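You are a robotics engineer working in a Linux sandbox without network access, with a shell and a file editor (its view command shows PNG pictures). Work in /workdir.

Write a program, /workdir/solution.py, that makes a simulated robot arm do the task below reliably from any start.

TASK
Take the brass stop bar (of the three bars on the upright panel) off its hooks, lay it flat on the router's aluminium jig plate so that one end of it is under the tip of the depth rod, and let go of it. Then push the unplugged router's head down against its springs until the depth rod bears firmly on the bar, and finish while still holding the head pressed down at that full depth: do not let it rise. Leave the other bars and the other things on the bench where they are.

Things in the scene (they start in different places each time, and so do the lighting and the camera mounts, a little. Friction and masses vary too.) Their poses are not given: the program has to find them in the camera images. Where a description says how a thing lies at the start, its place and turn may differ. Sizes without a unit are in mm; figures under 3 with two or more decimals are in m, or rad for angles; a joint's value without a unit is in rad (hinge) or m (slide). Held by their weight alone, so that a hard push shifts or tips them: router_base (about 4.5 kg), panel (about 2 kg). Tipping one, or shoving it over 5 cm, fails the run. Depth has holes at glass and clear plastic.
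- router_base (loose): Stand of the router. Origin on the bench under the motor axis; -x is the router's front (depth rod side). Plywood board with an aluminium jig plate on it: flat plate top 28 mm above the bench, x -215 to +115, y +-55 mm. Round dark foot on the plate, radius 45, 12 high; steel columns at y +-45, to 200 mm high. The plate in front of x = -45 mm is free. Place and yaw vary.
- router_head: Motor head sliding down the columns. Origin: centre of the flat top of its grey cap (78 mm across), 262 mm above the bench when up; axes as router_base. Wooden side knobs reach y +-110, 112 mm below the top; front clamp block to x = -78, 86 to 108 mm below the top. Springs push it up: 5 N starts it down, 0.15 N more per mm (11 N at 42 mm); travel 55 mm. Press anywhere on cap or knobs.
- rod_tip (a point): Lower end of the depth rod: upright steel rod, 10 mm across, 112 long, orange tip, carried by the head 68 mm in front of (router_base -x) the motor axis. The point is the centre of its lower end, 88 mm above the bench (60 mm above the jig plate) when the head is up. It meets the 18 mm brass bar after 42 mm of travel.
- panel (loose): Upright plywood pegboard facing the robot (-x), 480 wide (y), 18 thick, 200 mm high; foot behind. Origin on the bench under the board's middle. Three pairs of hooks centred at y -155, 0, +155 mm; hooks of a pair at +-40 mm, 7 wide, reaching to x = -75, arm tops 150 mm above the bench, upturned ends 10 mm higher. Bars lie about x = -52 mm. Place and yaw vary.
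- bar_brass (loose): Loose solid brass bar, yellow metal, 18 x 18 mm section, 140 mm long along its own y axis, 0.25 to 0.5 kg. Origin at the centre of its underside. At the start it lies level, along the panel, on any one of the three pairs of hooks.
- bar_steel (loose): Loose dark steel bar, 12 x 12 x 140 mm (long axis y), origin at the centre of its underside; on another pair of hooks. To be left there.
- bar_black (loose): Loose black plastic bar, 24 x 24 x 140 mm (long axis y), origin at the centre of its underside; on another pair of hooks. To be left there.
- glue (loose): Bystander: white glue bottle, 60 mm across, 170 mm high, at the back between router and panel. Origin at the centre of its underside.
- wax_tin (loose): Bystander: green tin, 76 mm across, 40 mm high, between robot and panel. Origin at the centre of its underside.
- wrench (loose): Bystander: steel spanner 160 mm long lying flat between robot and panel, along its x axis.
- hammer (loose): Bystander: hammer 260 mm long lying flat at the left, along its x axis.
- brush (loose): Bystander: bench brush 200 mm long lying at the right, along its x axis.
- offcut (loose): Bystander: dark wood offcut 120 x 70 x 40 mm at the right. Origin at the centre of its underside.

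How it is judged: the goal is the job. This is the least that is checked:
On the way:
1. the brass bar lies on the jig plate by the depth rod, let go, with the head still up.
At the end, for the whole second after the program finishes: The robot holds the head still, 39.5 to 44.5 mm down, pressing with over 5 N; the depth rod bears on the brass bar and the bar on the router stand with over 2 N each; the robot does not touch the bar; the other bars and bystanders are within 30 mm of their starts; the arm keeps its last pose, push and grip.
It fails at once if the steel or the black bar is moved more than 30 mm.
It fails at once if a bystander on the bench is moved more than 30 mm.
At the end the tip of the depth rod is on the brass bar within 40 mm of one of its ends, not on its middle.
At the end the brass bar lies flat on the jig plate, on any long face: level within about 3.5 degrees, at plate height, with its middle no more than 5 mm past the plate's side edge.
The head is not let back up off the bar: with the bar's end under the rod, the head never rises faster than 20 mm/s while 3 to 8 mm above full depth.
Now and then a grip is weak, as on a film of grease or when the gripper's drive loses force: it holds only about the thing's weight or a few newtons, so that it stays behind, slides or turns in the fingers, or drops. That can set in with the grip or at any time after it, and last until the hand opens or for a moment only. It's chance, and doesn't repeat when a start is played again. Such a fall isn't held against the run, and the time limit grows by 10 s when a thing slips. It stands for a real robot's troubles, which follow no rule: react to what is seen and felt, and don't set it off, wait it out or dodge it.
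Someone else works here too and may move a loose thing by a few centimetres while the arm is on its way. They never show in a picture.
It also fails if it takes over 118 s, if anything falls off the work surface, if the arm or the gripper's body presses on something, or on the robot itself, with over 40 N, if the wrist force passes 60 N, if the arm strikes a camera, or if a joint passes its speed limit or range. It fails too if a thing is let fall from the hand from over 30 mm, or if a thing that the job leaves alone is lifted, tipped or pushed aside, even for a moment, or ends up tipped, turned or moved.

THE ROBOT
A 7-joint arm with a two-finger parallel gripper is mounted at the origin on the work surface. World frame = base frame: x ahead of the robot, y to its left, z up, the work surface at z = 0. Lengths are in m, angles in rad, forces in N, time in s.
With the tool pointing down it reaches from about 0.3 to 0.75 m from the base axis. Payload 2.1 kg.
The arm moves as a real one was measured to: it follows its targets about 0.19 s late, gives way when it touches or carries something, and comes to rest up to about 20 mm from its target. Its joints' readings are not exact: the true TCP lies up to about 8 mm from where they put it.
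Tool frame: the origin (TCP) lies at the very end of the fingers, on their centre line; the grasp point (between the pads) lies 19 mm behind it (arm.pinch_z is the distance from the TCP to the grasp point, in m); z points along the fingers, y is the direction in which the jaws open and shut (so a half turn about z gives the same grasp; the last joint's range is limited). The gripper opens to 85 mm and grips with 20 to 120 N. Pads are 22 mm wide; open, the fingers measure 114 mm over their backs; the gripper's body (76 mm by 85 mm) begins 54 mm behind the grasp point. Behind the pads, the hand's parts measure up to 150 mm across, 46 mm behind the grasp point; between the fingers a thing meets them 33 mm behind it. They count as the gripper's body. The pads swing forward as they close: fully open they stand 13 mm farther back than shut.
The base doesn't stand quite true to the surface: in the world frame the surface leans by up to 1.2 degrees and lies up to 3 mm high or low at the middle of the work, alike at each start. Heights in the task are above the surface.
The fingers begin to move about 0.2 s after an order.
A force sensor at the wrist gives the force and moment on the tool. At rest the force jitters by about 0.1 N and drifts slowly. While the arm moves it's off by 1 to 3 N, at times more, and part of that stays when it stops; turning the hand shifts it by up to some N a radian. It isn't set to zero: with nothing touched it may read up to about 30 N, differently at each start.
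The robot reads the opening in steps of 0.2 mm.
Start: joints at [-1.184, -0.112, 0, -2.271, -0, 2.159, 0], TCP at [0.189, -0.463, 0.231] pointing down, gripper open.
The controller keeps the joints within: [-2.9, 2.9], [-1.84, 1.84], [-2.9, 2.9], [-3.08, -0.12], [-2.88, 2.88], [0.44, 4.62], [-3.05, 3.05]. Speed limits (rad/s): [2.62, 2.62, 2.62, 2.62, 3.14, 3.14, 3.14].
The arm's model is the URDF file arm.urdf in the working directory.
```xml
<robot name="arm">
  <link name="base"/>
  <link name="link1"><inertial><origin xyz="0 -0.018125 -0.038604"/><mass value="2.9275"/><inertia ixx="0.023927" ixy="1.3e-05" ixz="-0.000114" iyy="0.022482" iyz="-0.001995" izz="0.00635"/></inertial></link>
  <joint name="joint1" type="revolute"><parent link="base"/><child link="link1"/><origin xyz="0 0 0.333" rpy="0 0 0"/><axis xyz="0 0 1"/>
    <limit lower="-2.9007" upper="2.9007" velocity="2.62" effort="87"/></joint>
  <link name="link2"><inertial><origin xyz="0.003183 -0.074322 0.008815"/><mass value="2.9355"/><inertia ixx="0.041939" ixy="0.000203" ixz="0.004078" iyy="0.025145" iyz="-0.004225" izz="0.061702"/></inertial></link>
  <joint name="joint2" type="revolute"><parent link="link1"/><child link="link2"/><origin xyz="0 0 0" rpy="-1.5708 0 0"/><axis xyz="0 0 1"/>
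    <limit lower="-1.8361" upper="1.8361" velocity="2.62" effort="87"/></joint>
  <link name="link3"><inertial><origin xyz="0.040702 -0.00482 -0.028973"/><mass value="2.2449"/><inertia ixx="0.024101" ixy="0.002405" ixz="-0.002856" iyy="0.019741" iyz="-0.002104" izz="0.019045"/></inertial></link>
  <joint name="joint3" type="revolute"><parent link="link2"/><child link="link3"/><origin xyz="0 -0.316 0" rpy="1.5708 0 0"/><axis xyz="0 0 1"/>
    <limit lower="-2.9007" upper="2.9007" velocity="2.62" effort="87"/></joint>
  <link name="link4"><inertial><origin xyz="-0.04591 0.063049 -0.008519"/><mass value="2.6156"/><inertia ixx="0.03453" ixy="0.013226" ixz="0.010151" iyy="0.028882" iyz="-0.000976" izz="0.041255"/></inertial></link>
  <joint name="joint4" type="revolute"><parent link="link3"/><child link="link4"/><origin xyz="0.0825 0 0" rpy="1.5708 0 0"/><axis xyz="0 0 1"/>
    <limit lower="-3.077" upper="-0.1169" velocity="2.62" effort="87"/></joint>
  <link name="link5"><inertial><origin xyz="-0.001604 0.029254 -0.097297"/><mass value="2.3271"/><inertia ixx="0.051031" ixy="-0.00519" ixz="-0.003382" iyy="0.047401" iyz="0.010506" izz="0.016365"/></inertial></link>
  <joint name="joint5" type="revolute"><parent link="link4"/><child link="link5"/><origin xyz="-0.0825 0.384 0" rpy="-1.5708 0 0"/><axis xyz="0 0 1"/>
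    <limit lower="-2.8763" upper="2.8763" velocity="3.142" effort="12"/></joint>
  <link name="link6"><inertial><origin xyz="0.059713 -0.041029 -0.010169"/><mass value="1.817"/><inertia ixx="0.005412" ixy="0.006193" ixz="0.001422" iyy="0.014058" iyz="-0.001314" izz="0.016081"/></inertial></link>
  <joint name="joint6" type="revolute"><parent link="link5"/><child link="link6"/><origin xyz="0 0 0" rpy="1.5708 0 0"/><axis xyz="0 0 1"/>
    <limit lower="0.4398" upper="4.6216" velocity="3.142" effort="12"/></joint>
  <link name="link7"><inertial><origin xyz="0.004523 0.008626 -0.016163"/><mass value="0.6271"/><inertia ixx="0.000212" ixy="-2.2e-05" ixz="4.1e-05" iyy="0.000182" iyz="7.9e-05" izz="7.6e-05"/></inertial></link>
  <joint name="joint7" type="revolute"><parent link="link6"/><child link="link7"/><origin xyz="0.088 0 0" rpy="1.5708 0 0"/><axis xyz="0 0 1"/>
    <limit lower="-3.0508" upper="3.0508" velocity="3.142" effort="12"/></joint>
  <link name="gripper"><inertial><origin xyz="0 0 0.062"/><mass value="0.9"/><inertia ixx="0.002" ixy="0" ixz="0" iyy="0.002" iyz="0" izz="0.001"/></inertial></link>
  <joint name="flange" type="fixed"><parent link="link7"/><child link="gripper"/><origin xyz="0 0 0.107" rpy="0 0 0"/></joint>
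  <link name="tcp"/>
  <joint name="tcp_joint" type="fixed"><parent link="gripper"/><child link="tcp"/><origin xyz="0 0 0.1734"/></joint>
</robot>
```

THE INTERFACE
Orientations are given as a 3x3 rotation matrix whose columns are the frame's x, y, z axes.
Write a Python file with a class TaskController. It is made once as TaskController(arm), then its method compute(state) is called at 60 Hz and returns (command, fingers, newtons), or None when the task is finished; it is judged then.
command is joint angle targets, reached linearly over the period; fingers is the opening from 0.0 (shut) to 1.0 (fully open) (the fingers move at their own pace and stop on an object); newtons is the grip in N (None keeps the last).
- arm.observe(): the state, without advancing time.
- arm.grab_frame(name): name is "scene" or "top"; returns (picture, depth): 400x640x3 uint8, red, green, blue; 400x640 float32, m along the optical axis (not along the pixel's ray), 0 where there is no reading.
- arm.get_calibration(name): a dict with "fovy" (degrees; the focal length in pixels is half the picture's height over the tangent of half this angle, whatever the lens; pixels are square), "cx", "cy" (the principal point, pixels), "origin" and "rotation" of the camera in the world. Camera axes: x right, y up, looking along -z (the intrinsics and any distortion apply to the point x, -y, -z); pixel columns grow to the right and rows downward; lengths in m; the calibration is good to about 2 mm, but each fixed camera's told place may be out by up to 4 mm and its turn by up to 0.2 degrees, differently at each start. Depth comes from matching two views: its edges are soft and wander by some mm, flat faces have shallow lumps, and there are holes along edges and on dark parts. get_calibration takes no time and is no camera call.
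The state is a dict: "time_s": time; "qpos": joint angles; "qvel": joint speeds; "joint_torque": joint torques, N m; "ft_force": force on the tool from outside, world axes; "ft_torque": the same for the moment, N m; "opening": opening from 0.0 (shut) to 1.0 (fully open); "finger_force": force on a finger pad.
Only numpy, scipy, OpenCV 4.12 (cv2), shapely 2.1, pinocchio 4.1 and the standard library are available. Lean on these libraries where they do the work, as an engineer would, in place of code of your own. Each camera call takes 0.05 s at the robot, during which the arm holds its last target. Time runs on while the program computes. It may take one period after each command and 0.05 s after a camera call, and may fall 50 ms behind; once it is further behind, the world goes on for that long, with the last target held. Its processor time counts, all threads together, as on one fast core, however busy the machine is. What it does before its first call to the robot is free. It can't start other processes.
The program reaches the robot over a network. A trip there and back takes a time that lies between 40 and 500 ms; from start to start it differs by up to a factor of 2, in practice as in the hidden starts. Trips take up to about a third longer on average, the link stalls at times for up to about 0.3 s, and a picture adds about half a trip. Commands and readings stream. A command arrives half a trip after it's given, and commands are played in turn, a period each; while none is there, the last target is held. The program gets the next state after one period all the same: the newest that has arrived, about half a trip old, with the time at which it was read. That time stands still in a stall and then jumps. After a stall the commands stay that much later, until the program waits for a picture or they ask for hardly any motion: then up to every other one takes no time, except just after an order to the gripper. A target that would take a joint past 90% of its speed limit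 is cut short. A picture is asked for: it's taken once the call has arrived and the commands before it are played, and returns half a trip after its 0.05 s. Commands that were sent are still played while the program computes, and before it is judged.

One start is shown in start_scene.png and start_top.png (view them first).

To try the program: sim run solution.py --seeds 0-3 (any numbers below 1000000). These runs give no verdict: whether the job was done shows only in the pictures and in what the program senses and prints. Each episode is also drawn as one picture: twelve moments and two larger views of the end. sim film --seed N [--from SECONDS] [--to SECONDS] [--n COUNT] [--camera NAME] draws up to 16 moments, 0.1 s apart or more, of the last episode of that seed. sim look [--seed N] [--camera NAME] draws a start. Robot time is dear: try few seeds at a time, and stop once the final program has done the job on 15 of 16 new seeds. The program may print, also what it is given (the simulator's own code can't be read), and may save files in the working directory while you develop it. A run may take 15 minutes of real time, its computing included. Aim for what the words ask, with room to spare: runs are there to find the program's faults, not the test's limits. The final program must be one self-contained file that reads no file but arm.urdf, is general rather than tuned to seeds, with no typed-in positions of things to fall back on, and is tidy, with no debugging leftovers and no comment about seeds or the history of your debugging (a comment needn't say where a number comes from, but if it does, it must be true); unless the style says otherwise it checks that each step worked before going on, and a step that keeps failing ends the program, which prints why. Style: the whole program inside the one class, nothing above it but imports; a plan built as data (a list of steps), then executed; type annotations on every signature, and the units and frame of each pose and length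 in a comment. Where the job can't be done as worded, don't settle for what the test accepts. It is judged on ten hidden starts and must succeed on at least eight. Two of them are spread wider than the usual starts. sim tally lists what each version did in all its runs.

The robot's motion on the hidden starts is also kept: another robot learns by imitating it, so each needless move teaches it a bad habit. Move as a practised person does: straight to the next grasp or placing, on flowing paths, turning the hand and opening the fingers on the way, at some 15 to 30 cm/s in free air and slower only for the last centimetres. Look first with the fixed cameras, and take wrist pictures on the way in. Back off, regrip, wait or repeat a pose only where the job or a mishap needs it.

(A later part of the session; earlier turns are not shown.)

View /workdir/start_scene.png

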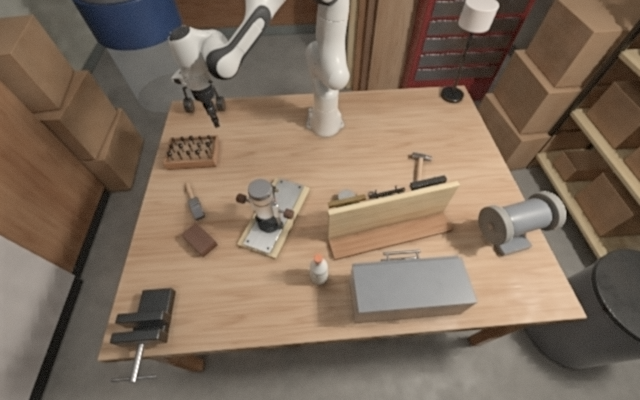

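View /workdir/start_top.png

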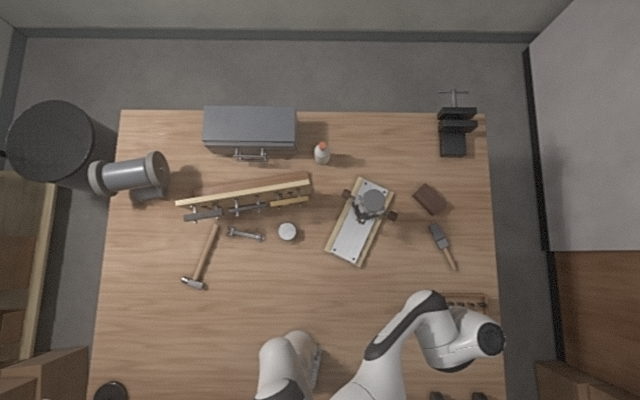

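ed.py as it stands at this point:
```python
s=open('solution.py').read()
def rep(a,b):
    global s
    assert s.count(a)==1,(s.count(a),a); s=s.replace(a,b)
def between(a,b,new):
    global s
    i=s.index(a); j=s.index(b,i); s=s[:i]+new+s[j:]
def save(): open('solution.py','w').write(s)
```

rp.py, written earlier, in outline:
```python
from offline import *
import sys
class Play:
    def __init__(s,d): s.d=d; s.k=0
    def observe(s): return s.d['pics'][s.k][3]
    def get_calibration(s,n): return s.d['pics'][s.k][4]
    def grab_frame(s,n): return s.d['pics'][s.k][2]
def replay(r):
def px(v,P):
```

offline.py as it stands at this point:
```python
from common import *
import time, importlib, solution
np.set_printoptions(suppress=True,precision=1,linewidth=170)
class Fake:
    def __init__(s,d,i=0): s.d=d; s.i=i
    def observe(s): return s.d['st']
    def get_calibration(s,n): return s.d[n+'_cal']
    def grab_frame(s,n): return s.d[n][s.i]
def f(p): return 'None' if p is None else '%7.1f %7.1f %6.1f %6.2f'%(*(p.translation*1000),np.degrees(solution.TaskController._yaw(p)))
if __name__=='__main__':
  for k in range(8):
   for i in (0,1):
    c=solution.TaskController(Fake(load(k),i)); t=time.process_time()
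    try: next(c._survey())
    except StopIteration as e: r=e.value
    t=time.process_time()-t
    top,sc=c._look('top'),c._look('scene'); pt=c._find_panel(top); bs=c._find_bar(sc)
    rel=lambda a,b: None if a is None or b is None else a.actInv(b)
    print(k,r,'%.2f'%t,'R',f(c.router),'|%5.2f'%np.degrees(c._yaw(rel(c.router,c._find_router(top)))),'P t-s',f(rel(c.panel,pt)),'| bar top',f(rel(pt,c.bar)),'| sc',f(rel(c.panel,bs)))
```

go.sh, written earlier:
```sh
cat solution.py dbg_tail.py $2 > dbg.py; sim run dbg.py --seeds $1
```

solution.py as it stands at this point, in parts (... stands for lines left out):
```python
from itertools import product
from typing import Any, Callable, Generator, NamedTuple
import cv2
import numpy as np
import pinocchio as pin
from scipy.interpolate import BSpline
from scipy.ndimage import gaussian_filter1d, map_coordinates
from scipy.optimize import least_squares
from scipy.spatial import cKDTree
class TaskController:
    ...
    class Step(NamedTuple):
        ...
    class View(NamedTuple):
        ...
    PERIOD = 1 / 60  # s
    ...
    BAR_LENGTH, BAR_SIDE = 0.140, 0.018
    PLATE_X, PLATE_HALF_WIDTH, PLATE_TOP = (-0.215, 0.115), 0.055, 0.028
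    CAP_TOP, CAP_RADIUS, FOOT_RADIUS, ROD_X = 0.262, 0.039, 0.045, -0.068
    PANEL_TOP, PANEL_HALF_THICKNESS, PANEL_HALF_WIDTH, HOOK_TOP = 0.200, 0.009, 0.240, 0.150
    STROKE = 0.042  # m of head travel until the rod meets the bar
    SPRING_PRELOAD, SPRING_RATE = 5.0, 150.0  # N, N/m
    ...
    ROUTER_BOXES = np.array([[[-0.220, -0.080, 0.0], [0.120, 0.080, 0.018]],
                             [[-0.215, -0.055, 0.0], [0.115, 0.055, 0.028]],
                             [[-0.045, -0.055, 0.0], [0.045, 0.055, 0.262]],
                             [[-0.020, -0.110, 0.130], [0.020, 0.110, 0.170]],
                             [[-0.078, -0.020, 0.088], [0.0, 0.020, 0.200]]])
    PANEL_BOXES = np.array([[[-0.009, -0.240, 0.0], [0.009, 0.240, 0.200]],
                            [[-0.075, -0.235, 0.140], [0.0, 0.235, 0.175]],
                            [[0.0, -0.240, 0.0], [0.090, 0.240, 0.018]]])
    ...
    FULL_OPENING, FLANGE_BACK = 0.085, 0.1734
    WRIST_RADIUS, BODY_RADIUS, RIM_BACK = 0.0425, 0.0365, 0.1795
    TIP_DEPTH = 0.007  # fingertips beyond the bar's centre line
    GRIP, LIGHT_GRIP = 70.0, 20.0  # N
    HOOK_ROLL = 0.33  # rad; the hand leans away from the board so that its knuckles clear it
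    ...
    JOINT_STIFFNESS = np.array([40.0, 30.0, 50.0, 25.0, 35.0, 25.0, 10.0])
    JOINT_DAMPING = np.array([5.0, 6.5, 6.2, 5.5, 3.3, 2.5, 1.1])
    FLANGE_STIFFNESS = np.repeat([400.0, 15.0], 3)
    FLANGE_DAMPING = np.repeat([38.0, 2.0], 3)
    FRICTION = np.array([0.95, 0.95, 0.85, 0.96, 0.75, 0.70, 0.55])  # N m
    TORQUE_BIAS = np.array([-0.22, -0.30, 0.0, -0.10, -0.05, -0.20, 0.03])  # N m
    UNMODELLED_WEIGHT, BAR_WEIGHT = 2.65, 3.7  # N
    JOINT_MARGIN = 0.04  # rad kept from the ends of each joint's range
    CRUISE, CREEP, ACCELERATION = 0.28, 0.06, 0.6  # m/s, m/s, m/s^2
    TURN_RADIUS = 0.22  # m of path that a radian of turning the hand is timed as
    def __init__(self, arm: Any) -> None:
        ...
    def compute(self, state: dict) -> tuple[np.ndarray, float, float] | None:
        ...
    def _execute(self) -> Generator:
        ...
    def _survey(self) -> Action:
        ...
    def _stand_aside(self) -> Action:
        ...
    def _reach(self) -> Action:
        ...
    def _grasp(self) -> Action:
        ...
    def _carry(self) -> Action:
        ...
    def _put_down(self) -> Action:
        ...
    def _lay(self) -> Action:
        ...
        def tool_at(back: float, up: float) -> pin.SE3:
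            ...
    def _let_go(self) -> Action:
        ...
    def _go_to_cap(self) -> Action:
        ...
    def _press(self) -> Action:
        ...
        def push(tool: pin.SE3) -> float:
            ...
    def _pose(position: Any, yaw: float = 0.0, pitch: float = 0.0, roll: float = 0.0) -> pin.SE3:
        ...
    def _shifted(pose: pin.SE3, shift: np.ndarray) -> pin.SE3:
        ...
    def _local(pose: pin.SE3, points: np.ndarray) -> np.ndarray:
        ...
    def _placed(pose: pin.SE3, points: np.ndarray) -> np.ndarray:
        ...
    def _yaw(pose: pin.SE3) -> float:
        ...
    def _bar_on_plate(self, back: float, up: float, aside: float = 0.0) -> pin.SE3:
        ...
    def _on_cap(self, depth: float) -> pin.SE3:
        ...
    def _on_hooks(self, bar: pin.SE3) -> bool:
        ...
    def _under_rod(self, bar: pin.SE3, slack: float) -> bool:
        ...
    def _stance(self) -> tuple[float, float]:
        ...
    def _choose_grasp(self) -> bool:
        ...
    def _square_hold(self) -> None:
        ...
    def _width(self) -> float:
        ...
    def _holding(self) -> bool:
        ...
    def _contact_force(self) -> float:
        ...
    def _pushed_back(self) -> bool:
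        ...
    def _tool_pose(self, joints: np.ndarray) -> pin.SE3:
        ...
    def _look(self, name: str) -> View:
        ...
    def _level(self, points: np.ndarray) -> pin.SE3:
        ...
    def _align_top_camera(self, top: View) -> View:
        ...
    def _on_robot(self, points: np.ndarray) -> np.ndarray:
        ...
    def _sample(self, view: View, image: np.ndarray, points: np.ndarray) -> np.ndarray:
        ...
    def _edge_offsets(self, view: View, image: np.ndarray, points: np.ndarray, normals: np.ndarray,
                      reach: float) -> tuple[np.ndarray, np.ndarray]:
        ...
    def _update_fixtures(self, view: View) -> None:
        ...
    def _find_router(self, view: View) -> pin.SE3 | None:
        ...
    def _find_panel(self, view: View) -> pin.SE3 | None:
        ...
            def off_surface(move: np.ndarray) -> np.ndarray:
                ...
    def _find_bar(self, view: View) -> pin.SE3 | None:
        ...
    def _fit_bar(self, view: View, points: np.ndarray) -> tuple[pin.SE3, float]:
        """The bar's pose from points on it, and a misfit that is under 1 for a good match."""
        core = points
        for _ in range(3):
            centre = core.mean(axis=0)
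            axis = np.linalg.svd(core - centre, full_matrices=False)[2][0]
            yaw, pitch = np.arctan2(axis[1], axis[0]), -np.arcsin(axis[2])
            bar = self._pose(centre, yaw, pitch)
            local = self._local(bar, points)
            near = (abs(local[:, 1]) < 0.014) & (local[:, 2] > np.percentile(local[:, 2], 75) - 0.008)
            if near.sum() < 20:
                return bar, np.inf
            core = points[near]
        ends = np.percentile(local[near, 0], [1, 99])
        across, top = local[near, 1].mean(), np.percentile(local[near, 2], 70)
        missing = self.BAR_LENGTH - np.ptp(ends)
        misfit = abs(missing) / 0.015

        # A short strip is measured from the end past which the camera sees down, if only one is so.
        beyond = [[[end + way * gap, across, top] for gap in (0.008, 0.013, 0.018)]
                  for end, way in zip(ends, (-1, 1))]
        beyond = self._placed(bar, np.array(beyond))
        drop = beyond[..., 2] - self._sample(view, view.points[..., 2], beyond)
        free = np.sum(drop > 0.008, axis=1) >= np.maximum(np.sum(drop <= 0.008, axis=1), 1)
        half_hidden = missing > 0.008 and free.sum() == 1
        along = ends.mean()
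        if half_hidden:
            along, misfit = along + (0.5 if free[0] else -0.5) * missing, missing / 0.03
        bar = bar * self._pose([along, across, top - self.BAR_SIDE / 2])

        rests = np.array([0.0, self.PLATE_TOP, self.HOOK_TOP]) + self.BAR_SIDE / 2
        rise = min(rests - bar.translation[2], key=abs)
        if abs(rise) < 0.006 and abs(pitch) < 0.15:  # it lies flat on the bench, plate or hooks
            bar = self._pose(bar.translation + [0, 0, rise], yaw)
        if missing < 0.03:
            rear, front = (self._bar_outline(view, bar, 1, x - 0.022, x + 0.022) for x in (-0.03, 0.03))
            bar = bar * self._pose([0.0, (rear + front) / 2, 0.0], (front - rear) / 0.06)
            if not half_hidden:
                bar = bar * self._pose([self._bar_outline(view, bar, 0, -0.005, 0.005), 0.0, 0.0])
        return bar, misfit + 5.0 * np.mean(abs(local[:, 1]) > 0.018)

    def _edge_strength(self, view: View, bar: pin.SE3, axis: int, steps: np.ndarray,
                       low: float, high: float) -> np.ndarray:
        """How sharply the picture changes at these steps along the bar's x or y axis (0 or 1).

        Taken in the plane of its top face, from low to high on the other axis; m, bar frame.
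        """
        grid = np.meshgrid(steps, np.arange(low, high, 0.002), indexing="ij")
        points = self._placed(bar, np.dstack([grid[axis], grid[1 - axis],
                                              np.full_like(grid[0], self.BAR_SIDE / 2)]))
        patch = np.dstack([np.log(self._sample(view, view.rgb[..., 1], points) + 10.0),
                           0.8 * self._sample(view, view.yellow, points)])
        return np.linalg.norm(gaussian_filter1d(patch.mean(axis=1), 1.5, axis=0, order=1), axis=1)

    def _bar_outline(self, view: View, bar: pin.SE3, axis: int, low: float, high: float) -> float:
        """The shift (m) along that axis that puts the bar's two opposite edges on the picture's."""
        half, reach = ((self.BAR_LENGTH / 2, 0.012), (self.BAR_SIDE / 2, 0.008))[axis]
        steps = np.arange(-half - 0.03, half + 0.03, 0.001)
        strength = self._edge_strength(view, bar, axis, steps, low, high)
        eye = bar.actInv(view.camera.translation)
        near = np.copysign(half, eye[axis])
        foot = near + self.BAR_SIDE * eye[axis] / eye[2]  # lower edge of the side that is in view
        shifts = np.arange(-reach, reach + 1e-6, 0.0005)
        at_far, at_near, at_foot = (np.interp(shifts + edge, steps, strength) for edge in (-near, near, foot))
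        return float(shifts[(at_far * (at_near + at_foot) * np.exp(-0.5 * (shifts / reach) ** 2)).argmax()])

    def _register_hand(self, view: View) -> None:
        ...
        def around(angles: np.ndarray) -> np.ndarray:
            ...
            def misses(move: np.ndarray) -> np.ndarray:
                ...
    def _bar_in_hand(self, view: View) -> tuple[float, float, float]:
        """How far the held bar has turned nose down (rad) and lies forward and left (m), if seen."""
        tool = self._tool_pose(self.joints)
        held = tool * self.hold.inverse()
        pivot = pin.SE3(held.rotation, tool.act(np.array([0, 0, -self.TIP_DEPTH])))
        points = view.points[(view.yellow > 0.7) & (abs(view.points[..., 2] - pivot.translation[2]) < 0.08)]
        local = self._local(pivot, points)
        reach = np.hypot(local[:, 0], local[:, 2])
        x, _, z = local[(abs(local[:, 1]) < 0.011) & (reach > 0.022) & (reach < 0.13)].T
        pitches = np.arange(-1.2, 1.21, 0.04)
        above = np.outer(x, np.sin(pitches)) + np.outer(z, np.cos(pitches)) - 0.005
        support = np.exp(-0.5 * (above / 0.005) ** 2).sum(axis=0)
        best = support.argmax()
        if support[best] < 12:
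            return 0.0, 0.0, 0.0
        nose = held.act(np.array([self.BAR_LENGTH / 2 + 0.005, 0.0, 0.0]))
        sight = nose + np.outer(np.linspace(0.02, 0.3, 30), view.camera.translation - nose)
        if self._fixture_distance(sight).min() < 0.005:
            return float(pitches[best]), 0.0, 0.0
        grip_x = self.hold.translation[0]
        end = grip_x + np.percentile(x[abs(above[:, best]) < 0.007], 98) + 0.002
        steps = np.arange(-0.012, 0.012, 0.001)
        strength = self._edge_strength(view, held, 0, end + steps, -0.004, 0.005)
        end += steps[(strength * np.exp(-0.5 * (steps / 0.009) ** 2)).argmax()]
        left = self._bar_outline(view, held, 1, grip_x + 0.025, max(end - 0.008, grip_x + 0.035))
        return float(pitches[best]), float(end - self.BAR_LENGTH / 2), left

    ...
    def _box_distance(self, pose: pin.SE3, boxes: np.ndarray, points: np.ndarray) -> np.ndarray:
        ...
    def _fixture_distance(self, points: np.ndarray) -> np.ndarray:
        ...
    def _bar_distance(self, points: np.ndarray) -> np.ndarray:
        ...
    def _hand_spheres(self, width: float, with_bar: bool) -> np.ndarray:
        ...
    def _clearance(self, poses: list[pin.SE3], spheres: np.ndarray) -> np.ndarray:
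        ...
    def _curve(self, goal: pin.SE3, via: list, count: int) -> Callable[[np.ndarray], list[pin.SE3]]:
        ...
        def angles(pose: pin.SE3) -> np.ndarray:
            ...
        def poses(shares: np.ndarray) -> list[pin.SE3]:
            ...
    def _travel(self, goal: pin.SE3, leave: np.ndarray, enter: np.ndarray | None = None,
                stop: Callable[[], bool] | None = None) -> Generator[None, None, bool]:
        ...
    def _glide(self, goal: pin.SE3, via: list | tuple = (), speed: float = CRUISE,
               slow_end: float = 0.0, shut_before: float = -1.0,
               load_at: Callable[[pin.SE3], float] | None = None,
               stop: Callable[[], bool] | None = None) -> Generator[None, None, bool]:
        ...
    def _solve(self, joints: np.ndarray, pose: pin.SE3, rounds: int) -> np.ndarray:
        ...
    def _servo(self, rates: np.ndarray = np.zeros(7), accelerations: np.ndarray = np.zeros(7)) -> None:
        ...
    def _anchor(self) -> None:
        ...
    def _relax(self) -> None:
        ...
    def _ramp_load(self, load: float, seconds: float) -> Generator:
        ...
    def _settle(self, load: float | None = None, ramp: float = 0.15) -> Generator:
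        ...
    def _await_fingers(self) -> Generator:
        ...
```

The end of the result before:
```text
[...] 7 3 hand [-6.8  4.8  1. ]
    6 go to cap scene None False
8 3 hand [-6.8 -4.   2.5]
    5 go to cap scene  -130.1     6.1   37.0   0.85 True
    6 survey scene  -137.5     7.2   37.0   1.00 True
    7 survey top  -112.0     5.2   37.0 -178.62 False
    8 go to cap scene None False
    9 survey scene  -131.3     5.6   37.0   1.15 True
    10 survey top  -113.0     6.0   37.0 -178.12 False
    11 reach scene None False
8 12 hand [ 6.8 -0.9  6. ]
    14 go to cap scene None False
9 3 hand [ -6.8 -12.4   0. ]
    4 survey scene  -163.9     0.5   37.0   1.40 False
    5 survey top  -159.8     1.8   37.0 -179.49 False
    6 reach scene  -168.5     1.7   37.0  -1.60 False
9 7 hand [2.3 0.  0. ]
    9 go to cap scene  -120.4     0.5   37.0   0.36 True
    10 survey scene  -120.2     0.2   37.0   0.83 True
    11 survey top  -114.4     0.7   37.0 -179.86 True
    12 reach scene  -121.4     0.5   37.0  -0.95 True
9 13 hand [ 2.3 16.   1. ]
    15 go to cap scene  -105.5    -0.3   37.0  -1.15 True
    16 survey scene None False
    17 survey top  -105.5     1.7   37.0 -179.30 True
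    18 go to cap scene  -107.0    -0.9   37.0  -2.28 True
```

```bash
cd /workdir; python3 - <<'E'
from ed import *
between('        misfit = abs(missing) / 0.015','    def _edge_strength','''        beyond = self._placed(bar, np.array([[[end + way * gap, across, top] for gap in (0.010, 0.015, 0.020)]
                                             for end, way in zip(ends, (-1, 1))]))
        drop = beyond[..., 2] - self._sample(view, view.points[..., 2], beyond)
        bar = bar * self._pose([ends.mean(), across, top - self.BAR_SIDE / 2])
        rests = np.array([0.0, self.PLATE_TOP, self.HOOK_TOP]) + self.BAR_SIDE / 2
        rise = min(rests - bar.translation[2], key=abs)
        if abs(rise) < 0.006 and abs(pitch) < 0.15:  # it lies flat on the bench, plate or hooks
            bar = self._pose(bar.translation + [0, 0, rise], yaw)
        if missing < 0.04:
            rear, front = (self._bar_outline(view, bar, 1, x - 0.022, x + 0.022) for x in (-0.03, 0.03))
            bar = bar * self._pose([0.0, (rear + front) / 2, 0.0], (front - rear) / 0.06)

        # If the camera sees down past one end only, the other may be hidden: go by the first.
        free = np.sum(drop > 0.008, axis=1) >= np.maximum(np.sum(drop <= 0.008, axis=1), 1)
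        if free.sum() == 1 and missing > (0.025 if self._on_hooks(bar) else 0.0):
            way = -1 if free[0] else 1
            end = self._bar_end(view, bar, way * (np.ptp(ends) / 2 + 0.005))
            along, misfit = end - way * self.BAR_LENGTH / 2, missing / 0.035
        else:
            along, misfit = self._bar_outline(view, bar, 0, -0.005, 0.005), abs(missing) / 0.015
        return bar * self._pose([along, 0.0, 0.0]), misfit + 5.0 * np.mean(abs(local[:, 1]) > 0.018)

''')
rep('''    def _bar_outline(''','''    def _bar_end(self, view: View, bar: pin.SE3, guess: float) -> float:
        """Where (m along the bar frame's x) the picture shows an end near the guess."""
        steps = np.arange(-0.013, 0.0131, 0.001)
        strength = self._edge_strength(view, bar, 0, guess + steps, -0.004, 0.005)
        return float(guess + steps[(strength * np.exp(-0.5 * (steps / 0.010) ** 2)).argmax()])

    def _bar_outline(''')
between('        end = grip_x + np.perc','        left = self._bar_outline','''        end = self._bar_end(view, held, grip_x + np.percentile(x[abs(above[:, best]) < 0.007], 98) + 0.002)
''')
save()
E
cat > rp2.py <<'E'
from rp import *
for r in map(int,sys.argv[1:]):
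    for k,n,c,v,d in replay(r):
        st=d['log'][max(min(d['pics'][k][1]-1,len(d['log'])-1),0)][5]
        if k>3 and st not in('lay','carry'): b=c._find_bar(v); print(r,k,st,n,f(None if b is None else c.router.actInv(b)), b is not None and c._under_rod(b,.006 if n=='scene' else 0))
E
python3 offline.py | cut -c 88-; python3 rp2.py 2 3 5 6 8 9
```

```text
| bar top   -50.0    -2.0  159.0  89.86 | sc   -48.3    -0.2  159.0 -89.09
| bar top   -49.5    -1.0  159.0  90.35 | sc   -47.5    -3.2  159.0 -89.00
| bar top   -52.6   155.1  159.0 -87.86 | sc   -45.6   151.3  159.0  90.83
| bar top   -51.0   160.0  159.0 -91.84 | sc   -45.2   152.3  159.0  90.05
| bar top   -52.7   157.7  159.0 -89.16 | sc   -49.5   156.1  159.0  89.30
| bar top   -52.0   160.6  159.0 -90.44 | sc   -49.8   156.8  159.0  89.24
| bar top   -52.7   159.3  159.0 -89.97 | sc   -45.3   150.5  159.0  91.12
| bar top   -52.3   158.1  159.0 -88.86 | sc   -44.4   154.0  159.0  90.65
| bar top   -52.5  -145.5  159.0 -90.67 | sc   -44.4  -157.8  159.0  90.22
| bar top   -53.4  -146.2  159.0 -90.18 | sc   -44.9  -157.4  159.0  89.53
| bar top   -51.4     9.4  159.0  89.90 | sc   -49.3    11.1  159.0 -91.36
| bar top   -51.3     8.3  159.0  90.09 | sc   -49.0    11.0  159.0 -90.77
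| bar top   -51.8   156.2  159.0  91.12 | sc   -50.4   157.4  159.0 -89.24
| bar top   -51.2   149.8  159.0  89.27 | sc   -50.6   155.3  159.0 -89.38
| bar top   -50.2   160.7  159.0 -90.74 | sc   -49.7   152.5  159.0  89.02
| bar top   -50.7   161.1  159.0 -90.64 | sc   -49.6   156.8  159.0  89.53
2 4 go to cap scene  -139.7     1.5   37.0   0.96 False
3 4 go to cap scene  -118.4     2.8   37.0   0.81 True
5 5 go to cap scene  -116.5     1.7   37.0  -0.92 True
6 5 go to cap scene  -137.0     0.2   37.0   1.09 True
6 6 survey scene  -117.5     0.5   37.0   1.14 True
6 7 survey top  -116.8    -1.2   37.0 -178.78 True
6 8 go to cap scene  -134.1     0.5   37.0   1.04 True
8 5 go to cap scene  -138.6     7.3   37.0   1.81 False
8 6 survey scene  -116.6     7.6   37.0   1.00 True
8 7 survey top  -117.0     5.1   37.0 -178.62 False
8 8 go to cap scene None False
8 9 survey scene  -139.3     6.8   37.0   2.11 False
8 10 survey top  -119.0     5.6   37.0 -178.12 False
8 11 reach scene None False
8 14 go to cap scene None False
9 4 survey scene  -163.9     0.5   37.0   1.40 False
9 5 survey top  -159.8     1.8   37.0 -179.49 False
9 6 reach scene  -163.6     1.2   37.0   0.31 False
9 9 go to cap scene  -119.0     0.5   37.0   0.36 True
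9 10 survey scene  -118.9     0.2   37.0   0.83 True
9 11 survey top  -119.5     0.2   37.0 179.18 True
9 12 reach scene  -128.4     0.4   37.0   0.96 True
9 15 go to cap scene  -110.5     0.2   37.0   0.76 True
9 16 survey scene None False
9 17 survey top  -111.5     1.0   37.0 -179.78 True
9 18 go to cap scene  -113.0    -0.2   37.0  -0.37 True
```

```bash
cd /workdir; python3 - <<'E'
from ed import *
rep('''        if free.sum() == 1 and''','''        free &= [self._in_sight(view, spots[0]) for spots in beyond]
        if free.sum() == 1 and''')
between('        sight = nose + np.outer','            return float(pitches[best]), 0.0, 0.0','''        if not self._in_sight(view, nose):
''')
rep('''    def _edge_strength(''','''    def _in_sight(self, view: View, point: np.ndarray) -> bool:
        """Whether neither the router's head nor the panel's board stands before the point."""
        line = point + np.outer(np.linspace(0.0, 0.3, 40), view.camera.translation - point)
        return bool(min(self._box_distance(self.router, self.ROUTER_BOXES[2:], line).min(),
                        self._box_distance(self.panel, self.PANEL_BOXES[:1], line).min()) > 0.003)

    def _edge_strength(''')
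save()
E
sed 's/^        if free.sum() == 1 and/        if abs(missing)<.07: print("      ",(drop*1000).round().ravel(),free,round(missing*1000))\n&/' solution.py > /tmp/solution.py; cp offline.py rp.py rp2.py common.py /tmp/; python3 /tmp/rp2.py 6 8 9
```

```text
       [   0.    6.   11.   nan   nan -114.] [False False] 26
6 5 go to cap scene  -137.0     0.2   37.0   1.09 True
       [   8.   16.   24.   nan -100. -115.] [ True False] 25
6 6 survey scene  -117.5     0.5   37.0   1.14 True
       [  nan   nan -109.    8.   17.   17.] [False  True] 25
6 7 survey top  -116.8    -1.2   37.0 -178.78 True
       [  -1.    7.   13.  -81.  -97. -109.] [False False] 26
6 8 go to cap scene  -134.1     0.5   37.0   1.04 True
       [   0.    6.   nan   nan   nan -108.] [False False] 34
8 5 go to cap scene  -138.6     7.3   37.0   1.81 False
       [   5.    9.   12.   nan -100. -104.] [ True False] 28
8 6 survey scene  -116.6     7.6   37.0   1.00 True
       [ -2.  -4. -10.  37.  56.  68.] [False  True] -11
       [nan -7.  7. 11. 11. 14.] [False  True] 20
8 7 survey top  -117.0     5.1   37.0 -178.62 False
       [   1.    6.   10.   nan   nan -107.] [False False] 36
8 8 go to cap scene None False
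       [  -1.    2.    8.   nan   nan -109.] [False False] 35
8 9 survey scene  -139.3     6.8   37.0   2.11 False
       [-27. -40. -35.  41.  66.  74.] [False  True] 66
       [nan  3.  7.  9. 16. 16.] [False  True] 17
8 10 survey top  -119.0     5.6   37.0 -178.12 False
       [  nan   nan   nan   nan   nan -109.] [False False] 38
8 11 reach scene None False
       [   4.    7.   12.   nan -107. -109.] [False False] 37
8 14 go to cap scene None False
       [40. 44. 44. 14. 19. 21.] [ True False] 6
9 4 survey scene  -164.1     0.5   37.0   1.40 False
       [-7. -6. -9. 21. 21. 14.] [False  True] 64
       [11. 16. 20. 31. 41. 39.] [ True  True] 21
9 5 survey top  -159.8     1.8   37.0 -179.49 False
       [-68. -86. -89.  13.  11.  nan] [False False] 30
9 6 reach scene  -150.6     1.3   37.0   0.31 False
       [   4.   10.   14. -142. -138. -134.] [ True False] 25
9 9 go to cap scene  -119.0     0.5   37.0   0.36 True
       [   3.    9.   15. -143. -141. -132.] [ True False] 29
9 10 survey scene  -118.9     0.2   37.0   0.83 True
       [ -34.  -71. -108.   10.   18.   20.] [False  True] 21
9 11 survey top  -119.5     0.2   37.0 179.18 True
       [  nan   nan   nan -141. -137. -132.] [False False] 33
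9 12 reach scene  -128.4     0.4   37.0   0.96 True
       [  11.   17.   18. -139. -144. -139.] [ True False] 38
9 15 go to cap scene  -110.5     0.2   37.0   0.76 True
       [   1.    1.    6. -140. -136. -130.] [False False] 36
9 16 survey scene None False
       [ -48.  -87. -118.   11.   17.   18.] [False  True] 27
9 17 survey top  -111.5     1.0   37.0 -179.78 True
       [   3.   14.   14.   nan -148. -142.] [ True False] 39
9 18 go to cap scene  -113.0    -0.2   37.0  -0.37 True
```

```bash
cd /workdir; python3 - <<'E'
from ed import *
between('        # If the camera sees down','        free &= [self','''        # If something stands before the ground just past one end, that end may be hidden.
        free = ~np.any(drop < -0.020, axis=1) & (np.isnan(drop).sum(axis=1) < 2)
''')
save()
E
python3 offline.py | cut -c 88-; python3 rp2.py 2 3 5 6 8 9; sh go.sh 9-14
```

```text
| bar top   -50.0    -2.0  159.0  89.86 | sc   -48.3    -0.2  159.0 -89.09
| bar top   -49.5    -1.0  159.0  90.35 | sc   -47.5    -3.2  159.0 -89.00
| bar top   -52.6   155.1  159.0 -87.86 | sc   -45.6   151.3  159.0  90.83
| bar top   -51.0   160.0  159.0 -91.84 | sc   -45.2   152.3  159.0  90.05
| bar top   -52.7   157.7  159.0 -89.16 | sc   -49.5   156.1  159.0  89.30
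| bar top   -52.0   160.6  159.0 -90.44 | sc   -49.8   156.8  159.0  89.24
| bar top   -52.7   159.3  159.0 -89.97 | sc   -45.3   150.5  159.0  91.12
| bar top   -52.3   158.1  159.0 -88.86 | sc   -44.4   154.0  159.0  90.65
| bar top   -52.5  -145.5  159.0 -90.67 | sc   -44.4  -157.8  159.0  90.22
| bar top   -53.4  -146.2  159.0 -90.18 | sc   -44.9  -157.4  159.0  89.53
| bar top   -51.4     9.4  159.0  89.90 | sc   -49.3    11.1  159.0 -91.36
| bar top   -51.3     8.3  159.0  90.09 | sc   -49.0    11.0  159.0 -90.77
| bar top   -51.8   156.2  159.0  91.12 | sc   -50.4   157.4  159.0 -89.24
| bar top   -51.2   149.8  159.0  89.27 | sc   -50.6   155.3  159.0 -89.38
| bar top   -50.2   160.7  159.0 -90.74 | sc   -49.7   152.5  159.0  89.02
| bar top   -50.7   161.1  159.0 -90.64 | sc   -49.6   156.8  159.0  89.53
2 4 go to cap scene  -139.7     1.5   37.0   0.96 False
3 4 go to cap scene  -118.4     2.8   37.0   0.81 True
5 5 go to cap scene  -116.5     1.7   37.0  -0.92 True
6 5 go to cap scene  -117.0     0.6   37.0   1.09 True
6 6 survey scene  -117.5     0.5   37.0   1.14 True
6 7 survey top  -116.8    -1.2   37.0 -178.78 True
6 8 go to cap scene  -116.3     0.9   37.0   1.04 True
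8 5 go to cap scene  -117.1     8.0   37.0   1.81 True
8 6 survey scene  -116.6     7.6   37.0   1.00 True
8 7 survey top  -117.0     5.1   37.0 -178.62 False
8 8 go to cap scene  -118.0     8.2   37.0   2.65 True
8 9 survey scene  -116.7     7.7   37.0   2.11 True
8 10 survey top  -119.0     5.6   37.0 -178.12 False
8 11 reach scene None False
8 14 go to cap scene  -114.6     4.9   37.0   0.87 True
9 4 survey scene  -164.1     0.5   37.0   1.40 False
9 5 survey top  -159.8     1.8   37.0 -179.49 False
9 6 reach scene  -150.6     1.3   37.0   0.31 False
9 9 go to cap scene  -119.0     0.5   37.0   0.36 True
9 10 survey scene  -118.9     0.2   37.0   0.83 True
9 11 survey top  -119.5     0.2   37.0 179.18 True
9 12 reach scene  -128.4     0.4   37.0   0.96 True
9 15 go to cap scene  -110.5     0.2   37.0   0.76 True
9 16 survey scene  -110.3     1.1   37.0   0.05 True
9 17 survey top  -111.5     1.0   37.0 -179.78 True
9 18 go to cap scene  -113.0    -0.2   37.0  -0.37 True
seed 9: ran (22.15 s, 0.35 s of it while the program computed)
  peaks (forces smoothed over 0.04 s; joint_speed as a share of its limit): {'wrist_N': 21.12, 'joint_speed': 0.35}; upsets: ['router_base was moved 22 mm at 11.6 s']
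  printed:
    0.7 survey: R[524.5 -406.4 0.0 | [  0.    0.  -10.1]] P[508.7 307.1 0.0 | [ 0.  -0.  24.9]] B[463.4 285.5 159.0 | [  0.   -0.  115.3]]
       rest err [-0.7  0.5 -1. ] hand [-6.2  2.4 -4.8]
        seen [-48.7 14.2 159.0 | [  0.    0.  -89.3]]
    5.3 reach: bar on panel [-50.3 14.2 159.0 | [ 0.  -0.  90.4]]
    7.0 grasp: err [0.1 0.6 0.3] w 18.6 ff 69 hold [1.5 0.0 -6.9 | [-180.    -8.1    0. ]] dF [ 0.1 -0.2  0.2]
       rest err [-0.7 -0.7 -1.2] hand [-7.3  4.3 -7.2]
        in hand pitch -0.12 fwd -13.7 left 3.0
    10.8 carry: w 18.6 hold [12.0 -3.0 -6.9 | [-180.    -8.1    0. ]] dF [ 0.   0.  -3.7]
        router moved [-16.2 -14.0 0.0 | [ 0. -0.  0.]]
    12.9 lay: dF [-9.   5.3  6.8] bar [-113.2 16.1 37.4 | [ 0.6  0.7 -0. ]]
    12.9 s, lay: the bar came down 7 mm along and 16 mm across from its place
    14.4 lay: dF [-1.   1.4  2.6] bar [-119.9 -0.0 37.3 | [ 0.1 -0.  -0.1]]
    15.0 let go: 
       rest err [ 0.9  0.6 -0.3] hand [-5.3  2.7 -6. ]
        seen [-115.8 4.1 37.0 | [ 0.  -0.   3.2]]
    17.8 go to cap: 
    20.6 press: tool [0.2 -0.1 40.4 | [0.1 0.2 0.1]] dF [-0.1 -0.2 20.6]
    Done: the head is held down with the rod on the bar.
    saved 12
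seed 10: ran (20.19 s, 0.3 s of it while the program computed)
  peaks (forces smoothed over 0.04 s; joint_speed as a share of its limit): {'wrist_N': 20.11, 'joint_speed': 0.43}
  printed:
    0.7 survey: R[586.8 -209.1 0.0 | [  0.    0.  -29.9]] P[635.1 202.8 0.0 | [ 0.  -0.   5.1]] B[575.1 352.6 159.0 | [ 0. -0. 96.]]
       rest err [0.3 0.8 0.5] hand [ 0.2  2.1 -1.9]
        seen [-50.7 152.8 159.0 | [  0.    0.  -89.1]]
    5.5 reach: bar on panel [-46.4 152.8 159.0 | [ 0.  -0.  90.9]]
    7.2 grasp: err [-0.1  0.2  0.3] w 18.6 ff 69 hold [1.2 0.0 -6.7 | [-180.    -8.1    0. ]] dF [-1.  -0.7  0.9]
       rest err [ 0.3 -0.1 -0.2] hand [ 0.2  3.1 -2.2]
        in hand pitch -0.08 fwd 4.6 left 0.0
    10.6 carry: w 18.6 hold [-3.5 -0.0 -6.7 | [-180.    -8.1    0. ]] dF [ 0.   0.  -3.7]
    12.6 lay: dF [-2.9  1.4  3.5] bar [-119.6 -0.2 36.6 | [-0.   0.   0.1]]
    13.2 let go: 
       rest err [ 0.9 -0.4 -0.6] hand [ 0.2  4.2 -2.8]
        seen [-118.0 4.1 37.0 | [ 0.  -0.   1.6]]
    15.9 go to cap: 
    18.6 press: tool [-0.8 0.2 42.7 | [ 0.  -0.1 -0.1]] dF [ 0.   0.7 20.1]
    Done: the head is held down with the rod on the bar.
    saved 11
seed 11: ran (19.28 s, 0.27 s of it while the program computed)
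  peaks (forces smoothed over 0.04 s; joint_speed as a share of its limit): {'wrist_N': 20.22, 'joint_speed': 0.37}
  printed:
    0.7 survey: R[466.4 -249.1 0.0 | [  0.    0.  -33.7]] P[504.1 146.1 0.0 | [  0.    0.  -30.5]] B[465.5 171.9 159.0 | [   0.     0.  -121.9]]
       rest err [2.7 1.2 2.2] hand [-4.3 -3.4  1.4]
        seen [-43.4 -0.5 159.0 | [ 0.  -0.  89.4]]
    4.8 reach: bar on panel [-46.4 -0.4 159.0 | [ 0.  -0.  88.6]]
    6.4 grasp: err [1.1 0.4 0.6] w 18.8 ff 69 hold [-3.6 0.0 -6.7 | [-180.    -4.9    0. ]] dF [-0.4  0.3  0.5]
       rest err [ 0.7 -0.2 -0. ] hand [-2.3 -1.5 -0.6]
        in hand pitch -0.12 fwd 3.6 left 0.0
    9.5 carry: w 18.8 hold [-7.2 -0.0 -6.7 | [-180.    -4.9    0. ]] dF [ 0.   0.  -3.7]
    11.5 lay: dF [-1.   0.3  2. ] bar [-119.0 -0.8 35.5 | [ 0.  -0.   0.3]]
    12.1 let go: 
       rest err [ 0.9 -0.4 -0.7] hand [-1.2  0.2 -0.8]
        seen [-120.7 2.9 37.0 | [ 0.  -0.   1.7]]
    14.9 go to cap: 
    17.7 press: tool [-0.5 -0.1 42.5 | [ 0.1 -0.  -0. ]] dF [ 0.6  1.3 20. ]
    Done: the head is held down with the rod on the bar.
    saved 10
seed 12: ran (29.32 s, 0.44 s of it while the program computed)
  peaks (forces smoothed over 0.04 s; joint_speed as a share of its limit): {'wrist_N': 19.68, 'joint_speed': 0.5}
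  printed:
    0.7 survey: R[628.0 -200.1 0.0 | [ 0.  0. -6.]] P[559.9 248.9 0.0 | [ 0.  -0.  31.9]] B[433.9 360.0 159.0 | [  0.   -0.  122.5]]
       rest err [-0.8  0.3 -1. ] hand [ 1.1  0.4 -7.1]
        seen None
    5.5 reach: bar on panel [-46.8 161.5 159.0 | [ 0.  -0.  90.3]]
    5.5 s, reach: the bar is no longer on its hooks
    6.9 survey: R[628.1 -200.2 0.0 | [ 0.  0. -6.]] P[558.4 249.5 0.0 | [ 0.  -0.  32.2]] B[433.9 360.0 159.0 | [  0.   -0.  122.5]]
    6.9 s, survey: the brass bar is not in view
    9.8 stand aside: 
    11.1 survey: R[628.1 -200.1 0.0 | [ 0.  0. -6.]] P[560.0 248.4 0.0 | [ 0.  -0.  31.9]] B[434.6 359.2 159.0 | [  0.   -0.  122.3]]
       rest err [-0.6  0.2 -1.1] hand [ 1.7  0.1 -6.4]
        seen [-49.2 151.1 159.0 | [  0.   0. -91.]]
    14.5 reach: bar on panel [-47.9 151.1 159.0 | [ 0.  -0.  90.4]]
    16.2 grasp: err [0.5 1.  0.9] w 18.6 ff 68 hold [1.6 0.0 -6.5 | [-180.    -8.1    0. ]] dF [ 0.2 -0.1  0.2]
       rest err [ 0.8 -1.2  1.2] hand [ 0.6  1.3 -5.8]
        in hand pitch -0.04 fwd 0.0 left 0.0
    19.8 carry: w 16.3 hold [1.6 0.0 -6.5 | [-180.    -8.1    0. ]] dF [ 0.   0.  -3.7]
    21.8 lay: dF [-4.8  0.9  4.4] bar [-122.0 0.2 35.1 | [ 0.1  0.2 -0.1]]
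    22.4 let go: 
       rest err [ 1.   0.5 -0.7] hand [ 0.6  2.7 -6.1]
        seen None
    25.1 go to cap: 
    27.8 press: tool [-1.1 -0.4 44.0 | [ 0.2 -0.1  0.1]] dF [-0.4 -0.  19.8]
    Done: the head is held down with the rod on the bar.
    saved 13
seed 13: ran (21.32 s, 0.25 s of it while the program computed)
  peaks (forces smoothed over 0.04 s; joint_speed as a share of its limit): {'wrist_N': 19.72, 'joint_speed': 0.48}; upsets: ['router_base was moved 32 mm at 10.7 s']
  printed:
    0.8 survey: R[621.1 -287.0 0.0 | [  0.    0.  -26.2]] P[533.7 237.3 0.0 | [  0.    0.  -28.4]] B[563.5 393.8 159.0 | [   0.     0.  -119.1]]
       rest err [-0.3  0.1 -0.3] hand [-2.9 -0.4 -2.5]
        seen [-44.3 149.5 159.0 | [ 0. -0. 90.]]
    5.9 reach: bar on panel [-48.2 149.6 159.0 | [ 0.  -0.  89.3]]
    7.6 grasp: err [1.2 0.9 1.1] w 18.6 ff 69 hold [2.4 0.0 -6.2 | [-180.    -8.1    0. ]] dF [-0.2 -0.1  0.9]
       rest err [ 0.9 -0.4 -0.4] hand [-2.7  0.7 -2.9]
        router moved [-3.6 -31.4 0.0 | [ 0.  -0.   0.1]]
        in hand pitch -0.08 fwd -0.0 left 1.0
    11.4 carry: w 18.6 hold [2.4 -1.0 -6.2 | [-180.    -8.1    0. ]] dF [ 0.   0.  -3.7]
    13.5 lay: dF [-1.4  0.2  2.3] bar [-120.1 -1.4 34.7 | [0.  0.1 0.2]]
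    14.2 let go: 
       rest err [ 1.2  0.1 -0.8] hand [-3.2  2.2 -3.4]
        seen [-114.8 3.1 37.0 | [ 0.  -0.   1.2]]
    16.9 go to cap: 
    19.8 press: tool [-1.1 -0.2 44.2 | [ 0.2 -0.2  0.1]] dF [-0.7  0.2 19.8]
    Done: the head is held down with the rod on the bar.
    saved 15
seed 14: ran (20.35 s, 0.26 s of it while the program computed)
  peaks (forces smoothed over 0.04 s; joint_speed as a share of its limit): {'wrist_N': 19.6, 'joint_speed': 0.44}
  printed:
    0.8 survey: R[619.0 -260.4 0.0 | [ 0.   0.  -7.3]] P[567.6 115.8 0.0 | [  0.    0.  -17.3]] B[567.1 278.0 159.0 | [   0.     0.  -106.6]]
       rest err [-0.5  0.8 -0.6] hand [-2.1  0.1  0.3]
        seen [-50.2 150.5 159.0 | [ 0.  -0.  91.2]]
    5.2 reach: bar on panel [-48.6 150.6 159.0 | [ 0.  -0.  90.7]]
    6.9 grasp: err [0.8 0.1 0.8] w 18.6 ff 68 hold [1.4 0.0 -6.5 | [-180.    -8.1    0. ]] dF [ 0.1  0.1 -0. ]
       rest err [ 0.5 -1.2  0.4] hand [-0.8  4.4 -0.8]
        in hand pitch -0.04 fwd -0.5 left 1.5
    10.5 carry: w 18.6 hold [1.8 -1.5 -6.5 | [-180.    -8.1    0. ]] dF [ 0.   0.  -3.7]
    12.6 lay: dF [-3.   0.7  2.9] bar [-118.8 0.5 37.0 | [ 0.1  0.  -0.1]]
    13.2 let go: 
       rest err [ 1.1  0.6 -0.8] hand [-0.7  1.8 -4.2]
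        seen None
    16.0 go to cap: 
    18.8 press: tool [-0.5 -0.3 44.9 | [ 0.2 -0.1  0.1]] dF [-0.5 -0.4 19.4]
    Done: the head is held down with the rod on the bar.
    saved 14
seed 9 drawn, picture: /workdir/pics/film_25_9.png
seed 10 drawn, picture: /workdir/pics/film_25_10.png
seed 11 drawn, picture: /workdir/pics/film_25_11.png
seed 12 drawn, picture: /workdir/pics/film_25_12.png
seed 13 drawn, picture: /workdir/pics/film_25_13.png
seed 14 drawn, picture: /workdir/pics/film_25_14.png
6 run
```

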